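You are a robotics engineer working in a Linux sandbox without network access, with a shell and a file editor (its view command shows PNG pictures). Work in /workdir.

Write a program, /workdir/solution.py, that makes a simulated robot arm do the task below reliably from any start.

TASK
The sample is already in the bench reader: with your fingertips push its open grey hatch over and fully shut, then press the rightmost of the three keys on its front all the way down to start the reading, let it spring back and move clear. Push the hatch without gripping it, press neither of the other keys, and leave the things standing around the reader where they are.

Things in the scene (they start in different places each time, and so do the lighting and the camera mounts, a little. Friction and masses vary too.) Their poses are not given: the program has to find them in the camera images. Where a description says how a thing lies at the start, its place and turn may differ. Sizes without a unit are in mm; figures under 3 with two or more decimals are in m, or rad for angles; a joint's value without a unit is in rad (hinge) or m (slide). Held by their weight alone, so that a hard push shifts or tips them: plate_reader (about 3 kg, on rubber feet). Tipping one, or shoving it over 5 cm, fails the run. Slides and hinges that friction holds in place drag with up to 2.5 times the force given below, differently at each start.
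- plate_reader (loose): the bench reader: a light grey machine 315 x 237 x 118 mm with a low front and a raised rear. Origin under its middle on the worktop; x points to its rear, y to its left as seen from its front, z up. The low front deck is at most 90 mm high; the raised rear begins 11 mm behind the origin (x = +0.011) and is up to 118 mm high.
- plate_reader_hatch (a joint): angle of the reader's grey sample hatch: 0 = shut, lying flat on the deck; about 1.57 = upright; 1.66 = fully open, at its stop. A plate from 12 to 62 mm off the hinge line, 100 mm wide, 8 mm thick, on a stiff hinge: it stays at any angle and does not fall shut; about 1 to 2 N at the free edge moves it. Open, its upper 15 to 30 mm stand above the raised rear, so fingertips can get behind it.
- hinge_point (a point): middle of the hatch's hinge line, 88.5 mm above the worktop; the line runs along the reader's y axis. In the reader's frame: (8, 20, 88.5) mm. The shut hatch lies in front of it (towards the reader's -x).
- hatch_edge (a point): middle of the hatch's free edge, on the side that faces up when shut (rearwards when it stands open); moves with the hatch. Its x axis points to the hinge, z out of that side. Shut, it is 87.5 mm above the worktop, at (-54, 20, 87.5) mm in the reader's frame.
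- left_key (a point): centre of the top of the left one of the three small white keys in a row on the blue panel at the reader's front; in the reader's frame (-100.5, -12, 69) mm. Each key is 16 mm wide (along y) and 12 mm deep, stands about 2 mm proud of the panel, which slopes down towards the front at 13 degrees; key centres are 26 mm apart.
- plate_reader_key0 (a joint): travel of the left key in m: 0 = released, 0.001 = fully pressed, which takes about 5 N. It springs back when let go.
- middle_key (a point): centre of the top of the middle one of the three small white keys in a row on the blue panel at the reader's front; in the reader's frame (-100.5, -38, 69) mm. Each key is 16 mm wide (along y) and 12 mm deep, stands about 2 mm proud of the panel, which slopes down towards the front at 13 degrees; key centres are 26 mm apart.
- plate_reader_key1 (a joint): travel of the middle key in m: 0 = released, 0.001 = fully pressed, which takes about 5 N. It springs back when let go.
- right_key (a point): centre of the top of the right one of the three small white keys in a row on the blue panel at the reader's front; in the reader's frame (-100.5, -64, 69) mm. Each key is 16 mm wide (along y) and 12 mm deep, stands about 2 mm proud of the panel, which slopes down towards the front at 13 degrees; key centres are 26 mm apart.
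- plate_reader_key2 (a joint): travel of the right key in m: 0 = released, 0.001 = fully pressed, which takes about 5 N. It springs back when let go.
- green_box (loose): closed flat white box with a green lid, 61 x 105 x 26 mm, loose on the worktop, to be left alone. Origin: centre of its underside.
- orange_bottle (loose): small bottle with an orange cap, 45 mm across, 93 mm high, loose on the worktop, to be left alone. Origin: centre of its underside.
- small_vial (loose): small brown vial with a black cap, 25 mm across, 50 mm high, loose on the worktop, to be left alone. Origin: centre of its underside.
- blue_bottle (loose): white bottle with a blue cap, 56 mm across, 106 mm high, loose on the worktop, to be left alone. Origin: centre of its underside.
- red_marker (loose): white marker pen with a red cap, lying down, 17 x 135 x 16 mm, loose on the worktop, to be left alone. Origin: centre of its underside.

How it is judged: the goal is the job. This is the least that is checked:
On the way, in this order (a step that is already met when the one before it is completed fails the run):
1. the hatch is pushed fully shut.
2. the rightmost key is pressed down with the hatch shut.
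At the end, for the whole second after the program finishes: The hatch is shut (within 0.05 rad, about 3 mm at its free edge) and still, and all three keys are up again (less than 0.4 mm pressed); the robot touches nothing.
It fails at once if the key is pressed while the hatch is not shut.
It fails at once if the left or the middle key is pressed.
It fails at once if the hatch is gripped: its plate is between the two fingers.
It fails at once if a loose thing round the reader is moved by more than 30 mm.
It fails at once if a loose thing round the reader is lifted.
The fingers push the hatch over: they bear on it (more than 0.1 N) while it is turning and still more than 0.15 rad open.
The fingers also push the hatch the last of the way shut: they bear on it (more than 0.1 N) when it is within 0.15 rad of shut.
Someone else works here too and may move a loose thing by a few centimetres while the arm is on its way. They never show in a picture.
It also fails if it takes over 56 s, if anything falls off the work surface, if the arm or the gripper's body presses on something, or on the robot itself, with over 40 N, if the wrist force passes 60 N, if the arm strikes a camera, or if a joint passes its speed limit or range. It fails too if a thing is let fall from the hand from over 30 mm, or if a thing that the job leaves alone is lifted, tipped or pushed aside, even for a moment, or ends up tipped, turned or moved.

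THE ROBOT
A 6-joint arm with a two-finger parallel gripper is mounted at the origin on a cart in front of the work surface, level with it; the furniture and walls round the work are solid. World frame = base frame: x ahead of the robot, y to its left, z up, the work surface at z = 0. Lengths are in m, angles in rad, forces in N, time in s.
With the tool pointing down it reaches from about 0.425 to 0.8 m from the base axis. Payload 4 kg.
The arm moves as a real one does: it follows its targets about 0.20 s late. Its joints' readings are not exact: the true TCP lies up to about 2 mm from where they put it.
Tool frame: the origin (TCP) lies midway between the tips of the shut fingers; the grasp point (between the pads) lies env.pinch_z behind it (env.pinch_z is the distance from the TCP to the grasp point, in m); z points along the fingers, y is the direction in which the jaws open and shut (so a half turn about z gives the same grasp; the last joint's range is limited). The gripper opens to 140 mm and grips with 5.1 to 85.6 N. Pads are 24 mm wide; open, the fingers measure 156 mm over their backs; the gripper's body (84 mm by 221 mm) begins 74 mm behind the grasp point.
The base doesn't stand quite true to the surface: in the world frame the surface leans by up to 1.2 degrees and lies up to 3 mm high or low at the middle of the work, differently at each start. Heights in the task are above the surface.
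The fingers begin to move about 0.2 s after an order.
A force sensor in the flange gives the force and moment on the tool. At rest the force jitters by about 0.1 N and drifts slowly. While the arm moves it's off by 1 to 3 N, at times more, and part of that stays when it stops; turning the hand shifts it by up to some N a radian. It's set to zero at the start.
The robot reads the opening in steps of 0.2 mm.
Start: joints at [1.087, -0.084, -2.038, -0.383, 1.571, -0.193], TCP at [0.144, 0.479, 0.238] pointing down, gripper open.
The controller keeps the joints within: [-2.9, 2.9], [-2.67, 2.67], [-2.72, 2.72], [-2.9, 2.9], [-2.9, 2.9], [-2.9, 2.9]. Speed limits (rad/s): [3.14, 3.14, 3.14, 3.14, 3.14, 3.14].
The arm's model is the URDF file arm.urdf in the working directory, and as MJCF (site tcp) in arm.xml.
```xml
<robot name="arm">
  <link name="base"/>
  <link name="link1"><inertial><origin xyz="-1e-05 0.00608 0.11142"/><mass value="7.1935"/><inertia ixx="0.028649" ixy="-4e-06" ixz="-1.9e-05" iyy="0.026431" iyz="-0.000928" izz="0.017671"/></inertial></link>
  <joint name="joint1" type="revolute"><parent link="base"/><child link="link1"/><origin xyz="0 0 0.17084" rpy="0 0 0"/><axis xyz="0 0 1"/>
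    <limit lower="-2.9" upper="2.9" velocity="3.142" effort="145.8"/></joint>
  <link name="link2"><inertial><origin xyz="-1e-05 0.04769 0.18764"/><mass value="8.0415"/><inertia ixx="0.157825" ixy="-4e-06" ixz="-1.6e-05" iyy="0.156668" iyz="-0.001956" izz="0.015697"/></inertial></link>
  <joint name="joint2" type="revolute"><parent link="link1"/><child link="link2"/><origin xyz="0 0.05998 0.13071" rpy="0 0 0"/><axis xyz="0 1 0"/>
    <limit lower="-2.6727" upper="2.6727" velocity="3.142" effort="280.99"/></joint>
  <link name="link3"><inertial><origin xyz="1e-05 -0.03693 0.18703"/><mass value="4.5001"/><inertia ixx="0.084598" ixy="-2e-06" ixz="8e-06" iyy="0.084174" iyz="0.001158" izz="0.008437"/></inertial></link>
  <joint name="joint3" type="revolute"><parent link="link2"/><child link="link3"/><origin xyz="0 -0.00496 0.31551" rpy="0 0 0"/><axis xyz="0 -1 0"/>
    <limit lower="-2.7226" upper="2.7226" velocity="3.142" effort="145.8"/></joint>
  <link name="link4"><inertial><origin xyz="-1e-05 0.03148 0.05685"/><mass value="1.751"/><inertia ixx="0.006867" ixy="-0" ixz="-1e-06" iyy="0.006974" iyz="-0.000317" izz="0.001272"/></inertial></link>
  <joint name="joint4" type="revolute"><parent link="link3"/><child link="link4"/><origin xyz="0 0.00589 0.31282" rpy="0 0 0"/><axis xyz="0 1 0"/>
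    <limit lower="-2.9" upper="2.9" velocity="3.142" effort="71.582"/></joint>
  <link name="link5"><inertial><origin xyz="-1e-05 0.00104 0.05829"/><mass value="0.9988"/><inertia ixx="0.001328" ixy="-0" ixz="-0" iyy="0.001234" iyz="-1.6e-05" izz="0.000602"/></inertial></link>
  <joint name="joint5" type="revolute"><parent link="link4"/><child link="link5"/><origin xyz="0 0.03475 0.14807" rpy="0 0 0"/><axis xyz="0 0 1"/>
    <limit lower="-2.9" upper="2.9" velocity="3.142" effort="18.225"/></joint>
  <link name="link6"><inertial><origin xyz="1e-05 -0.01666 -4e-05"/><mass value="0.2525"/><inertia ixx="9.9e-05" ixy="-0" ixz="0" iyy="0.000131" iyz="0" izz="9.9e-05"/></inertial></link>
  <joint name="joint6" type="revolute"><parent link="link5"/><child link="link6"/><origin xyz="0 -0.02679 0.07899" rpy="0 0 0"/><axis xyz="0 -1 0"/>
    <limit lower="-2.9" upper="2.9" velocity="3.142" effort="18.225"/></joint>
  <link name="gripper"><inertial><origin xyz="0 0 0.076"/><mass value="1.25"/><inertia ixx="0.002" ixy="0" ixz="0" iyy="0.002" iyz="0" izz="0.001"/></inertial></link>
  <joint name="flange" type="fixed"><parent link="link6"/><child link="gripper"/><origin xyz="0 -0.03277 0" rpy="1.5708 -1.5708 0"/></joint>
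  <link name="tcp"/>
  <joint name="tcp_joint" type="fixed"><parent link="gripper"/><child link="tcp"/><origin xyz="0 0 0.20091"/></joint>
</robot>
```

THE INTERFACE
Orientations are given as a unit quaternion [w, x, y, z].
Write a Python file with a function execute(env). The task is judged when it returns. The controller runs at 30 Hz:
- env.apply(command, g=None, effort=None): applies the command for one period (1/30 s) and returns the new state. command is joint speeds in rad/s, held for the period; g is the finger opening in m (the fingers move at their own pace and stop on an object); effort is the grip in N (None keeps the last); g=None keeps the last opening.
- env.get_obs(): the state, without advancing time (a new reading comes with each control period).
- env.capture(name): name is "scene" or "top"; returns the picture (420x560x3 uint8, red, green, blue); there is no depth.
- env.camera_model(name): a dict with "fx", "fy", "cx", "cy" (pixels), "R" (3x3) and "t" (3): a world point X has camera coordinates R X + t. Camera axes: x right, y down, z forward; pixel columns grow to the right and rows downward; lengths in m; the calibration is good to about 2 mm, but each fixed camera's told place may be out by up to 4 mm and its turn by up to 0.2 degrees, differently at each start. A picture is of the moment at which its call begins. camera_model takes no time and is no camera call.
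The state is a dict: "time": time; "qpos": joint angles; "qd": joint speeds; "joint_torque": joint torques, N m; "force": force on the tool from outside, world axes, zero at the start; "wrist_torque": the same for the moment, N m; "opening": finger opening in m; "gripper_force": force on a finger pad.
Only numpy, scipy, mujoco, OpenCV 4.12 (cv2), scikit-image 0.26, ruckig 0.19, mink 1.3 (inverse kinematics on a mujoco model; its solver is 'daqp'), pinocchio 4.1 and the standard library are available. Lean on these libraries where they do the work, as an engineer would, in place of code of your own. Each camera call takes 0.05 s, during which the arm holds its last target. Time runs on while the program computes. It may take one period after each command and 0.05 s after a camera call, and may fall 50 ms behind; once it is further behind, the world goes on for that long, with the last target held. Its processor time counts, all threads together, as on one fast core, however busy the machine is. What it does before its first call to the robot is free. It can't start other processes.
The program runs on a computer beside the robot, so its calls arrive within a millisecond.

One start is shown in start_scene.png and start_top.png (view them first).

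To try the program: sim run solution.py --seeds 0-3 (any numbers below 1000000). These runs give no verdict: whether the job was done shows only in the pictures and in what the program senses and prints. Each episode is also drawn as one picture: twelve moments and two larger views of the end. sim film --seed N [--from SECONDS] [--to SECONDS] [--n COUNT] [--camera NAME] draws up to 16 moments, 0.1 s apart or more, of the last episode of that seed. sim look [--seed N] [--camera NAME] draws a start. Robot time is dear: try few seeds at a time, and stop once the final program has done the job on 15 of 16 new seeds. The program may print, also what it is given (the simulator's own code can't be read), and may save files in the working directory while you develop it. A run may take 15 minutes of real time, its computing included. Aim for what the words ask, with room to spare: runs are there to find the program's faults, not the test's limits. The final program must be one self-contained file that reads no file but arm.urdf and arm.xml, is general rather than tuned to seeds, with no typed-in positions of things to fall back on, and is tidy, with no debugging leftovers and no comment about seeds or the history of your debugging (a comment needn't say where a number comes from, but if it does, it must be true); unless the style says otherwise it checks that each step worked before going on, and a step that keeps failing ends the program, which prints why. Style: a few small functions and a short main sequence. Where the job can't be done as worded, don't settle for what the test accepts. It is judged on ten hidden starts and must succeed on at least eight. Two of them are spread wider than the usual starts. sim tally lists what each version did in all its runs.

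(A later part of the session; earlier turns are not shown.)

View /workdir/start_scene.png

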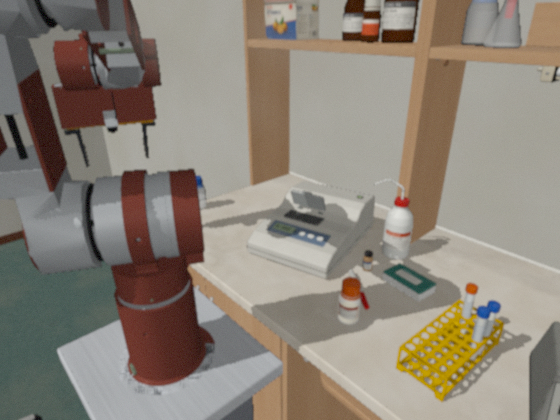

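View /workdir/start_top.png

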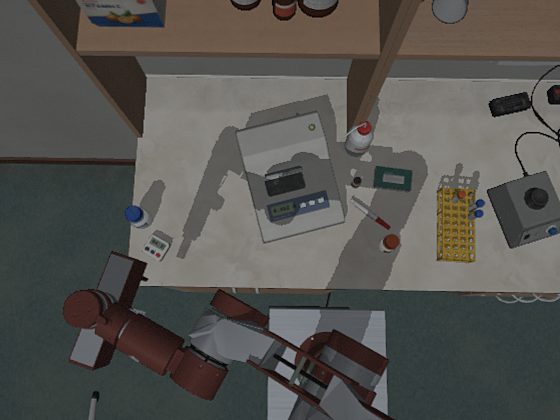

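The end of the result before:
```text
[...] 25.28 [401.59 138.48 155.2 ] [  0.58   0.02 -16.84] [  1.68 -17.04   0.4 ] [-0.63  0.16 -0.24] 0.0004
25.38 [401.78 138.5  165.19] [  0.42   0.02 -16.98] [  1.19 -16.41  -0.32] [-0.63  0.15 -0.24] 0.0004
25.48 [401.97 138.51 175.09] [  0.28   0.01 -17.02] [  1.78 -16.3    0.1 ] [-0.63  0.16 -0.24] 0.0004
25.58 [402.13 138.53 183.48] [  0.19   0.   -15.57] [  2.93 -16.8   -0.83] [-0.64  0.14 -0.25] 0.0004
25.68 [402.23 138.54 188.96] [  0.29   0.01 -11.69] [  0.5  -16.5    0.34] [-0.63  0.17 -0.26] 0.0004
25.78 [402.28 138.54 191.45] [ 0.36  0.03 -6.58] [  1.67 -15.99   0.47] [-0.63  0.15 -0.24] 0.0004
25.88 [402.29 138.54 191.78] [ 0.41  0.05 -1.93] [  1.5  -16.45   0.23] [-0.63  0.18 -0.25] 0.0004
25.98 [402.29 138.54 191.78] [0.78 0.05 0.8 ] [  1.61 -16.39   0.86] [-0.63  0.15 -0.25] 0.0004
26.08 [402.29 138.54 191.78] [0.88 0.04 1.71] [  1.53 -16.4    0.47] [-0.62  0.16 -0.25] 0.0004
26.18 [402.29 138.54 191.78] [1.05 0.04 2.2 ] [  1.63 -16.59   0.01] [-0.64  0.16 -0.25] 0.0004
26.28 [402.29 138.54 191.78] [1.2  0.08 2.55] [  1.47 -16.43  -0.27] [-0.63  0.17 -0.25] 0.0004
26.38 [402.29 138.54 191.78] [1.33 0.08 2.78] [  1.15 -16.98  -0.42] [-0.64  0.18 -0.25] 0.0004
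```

View /workdir/pics/film_11_0.png

```bash
cd /workdir; sim film --seed 0 --from 23.8 --to 24 --n 1; sim film --seed 0 --from 3.5 --to 14 --n 6 --camera scene; cat > pics.py <<'E'
import pickle,glob,sys,numpy as np,cv2
L=pickle.load(open(sorted(glob.glob('data/r_*'))[int(sys.argv[1])],'rb'))
T=[cv2.resize(p[130:300,190:390] if n=='scene' else p[110:280,160:360],None,fx=3,fy=3,interpolation=cv2.INTER_CUBIC) for n,t,p,m in L['pics']]
while len(T)%3:T.append(T[0]*0)
cv2.imwrite('o.png',np.vstack([np.hstack(T[i:i+3]) for i in range(0,len(T),3)])[...,::-1])
E
python3 pics.py -1
```

View /workdir/o.png

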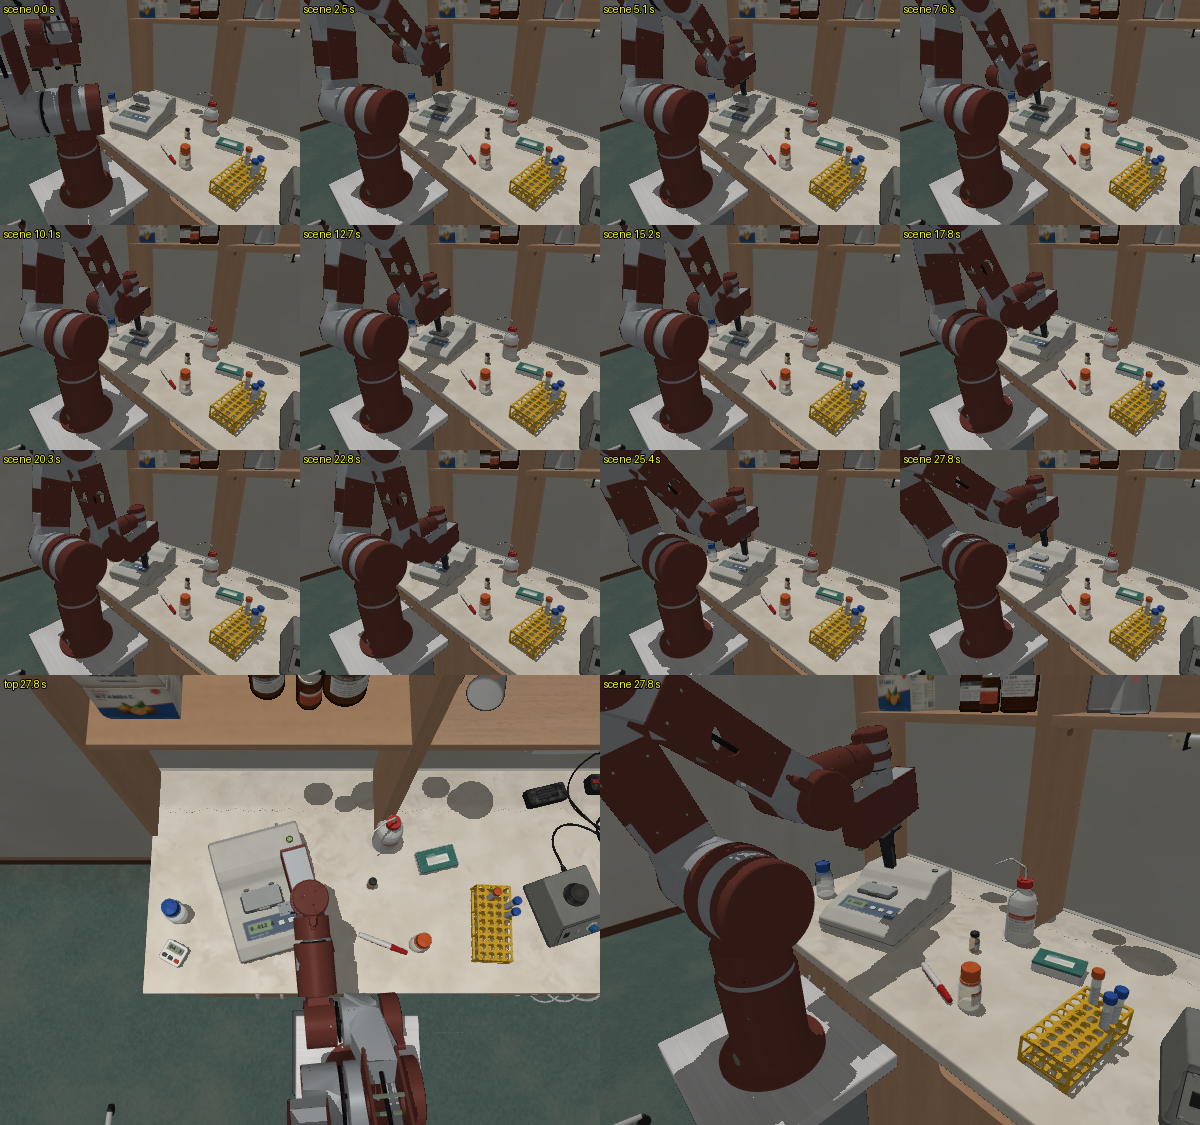

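```text
picture: /workdir/pics/part_0_0.png
picture: /workdir/pics/part_1_0.png
```

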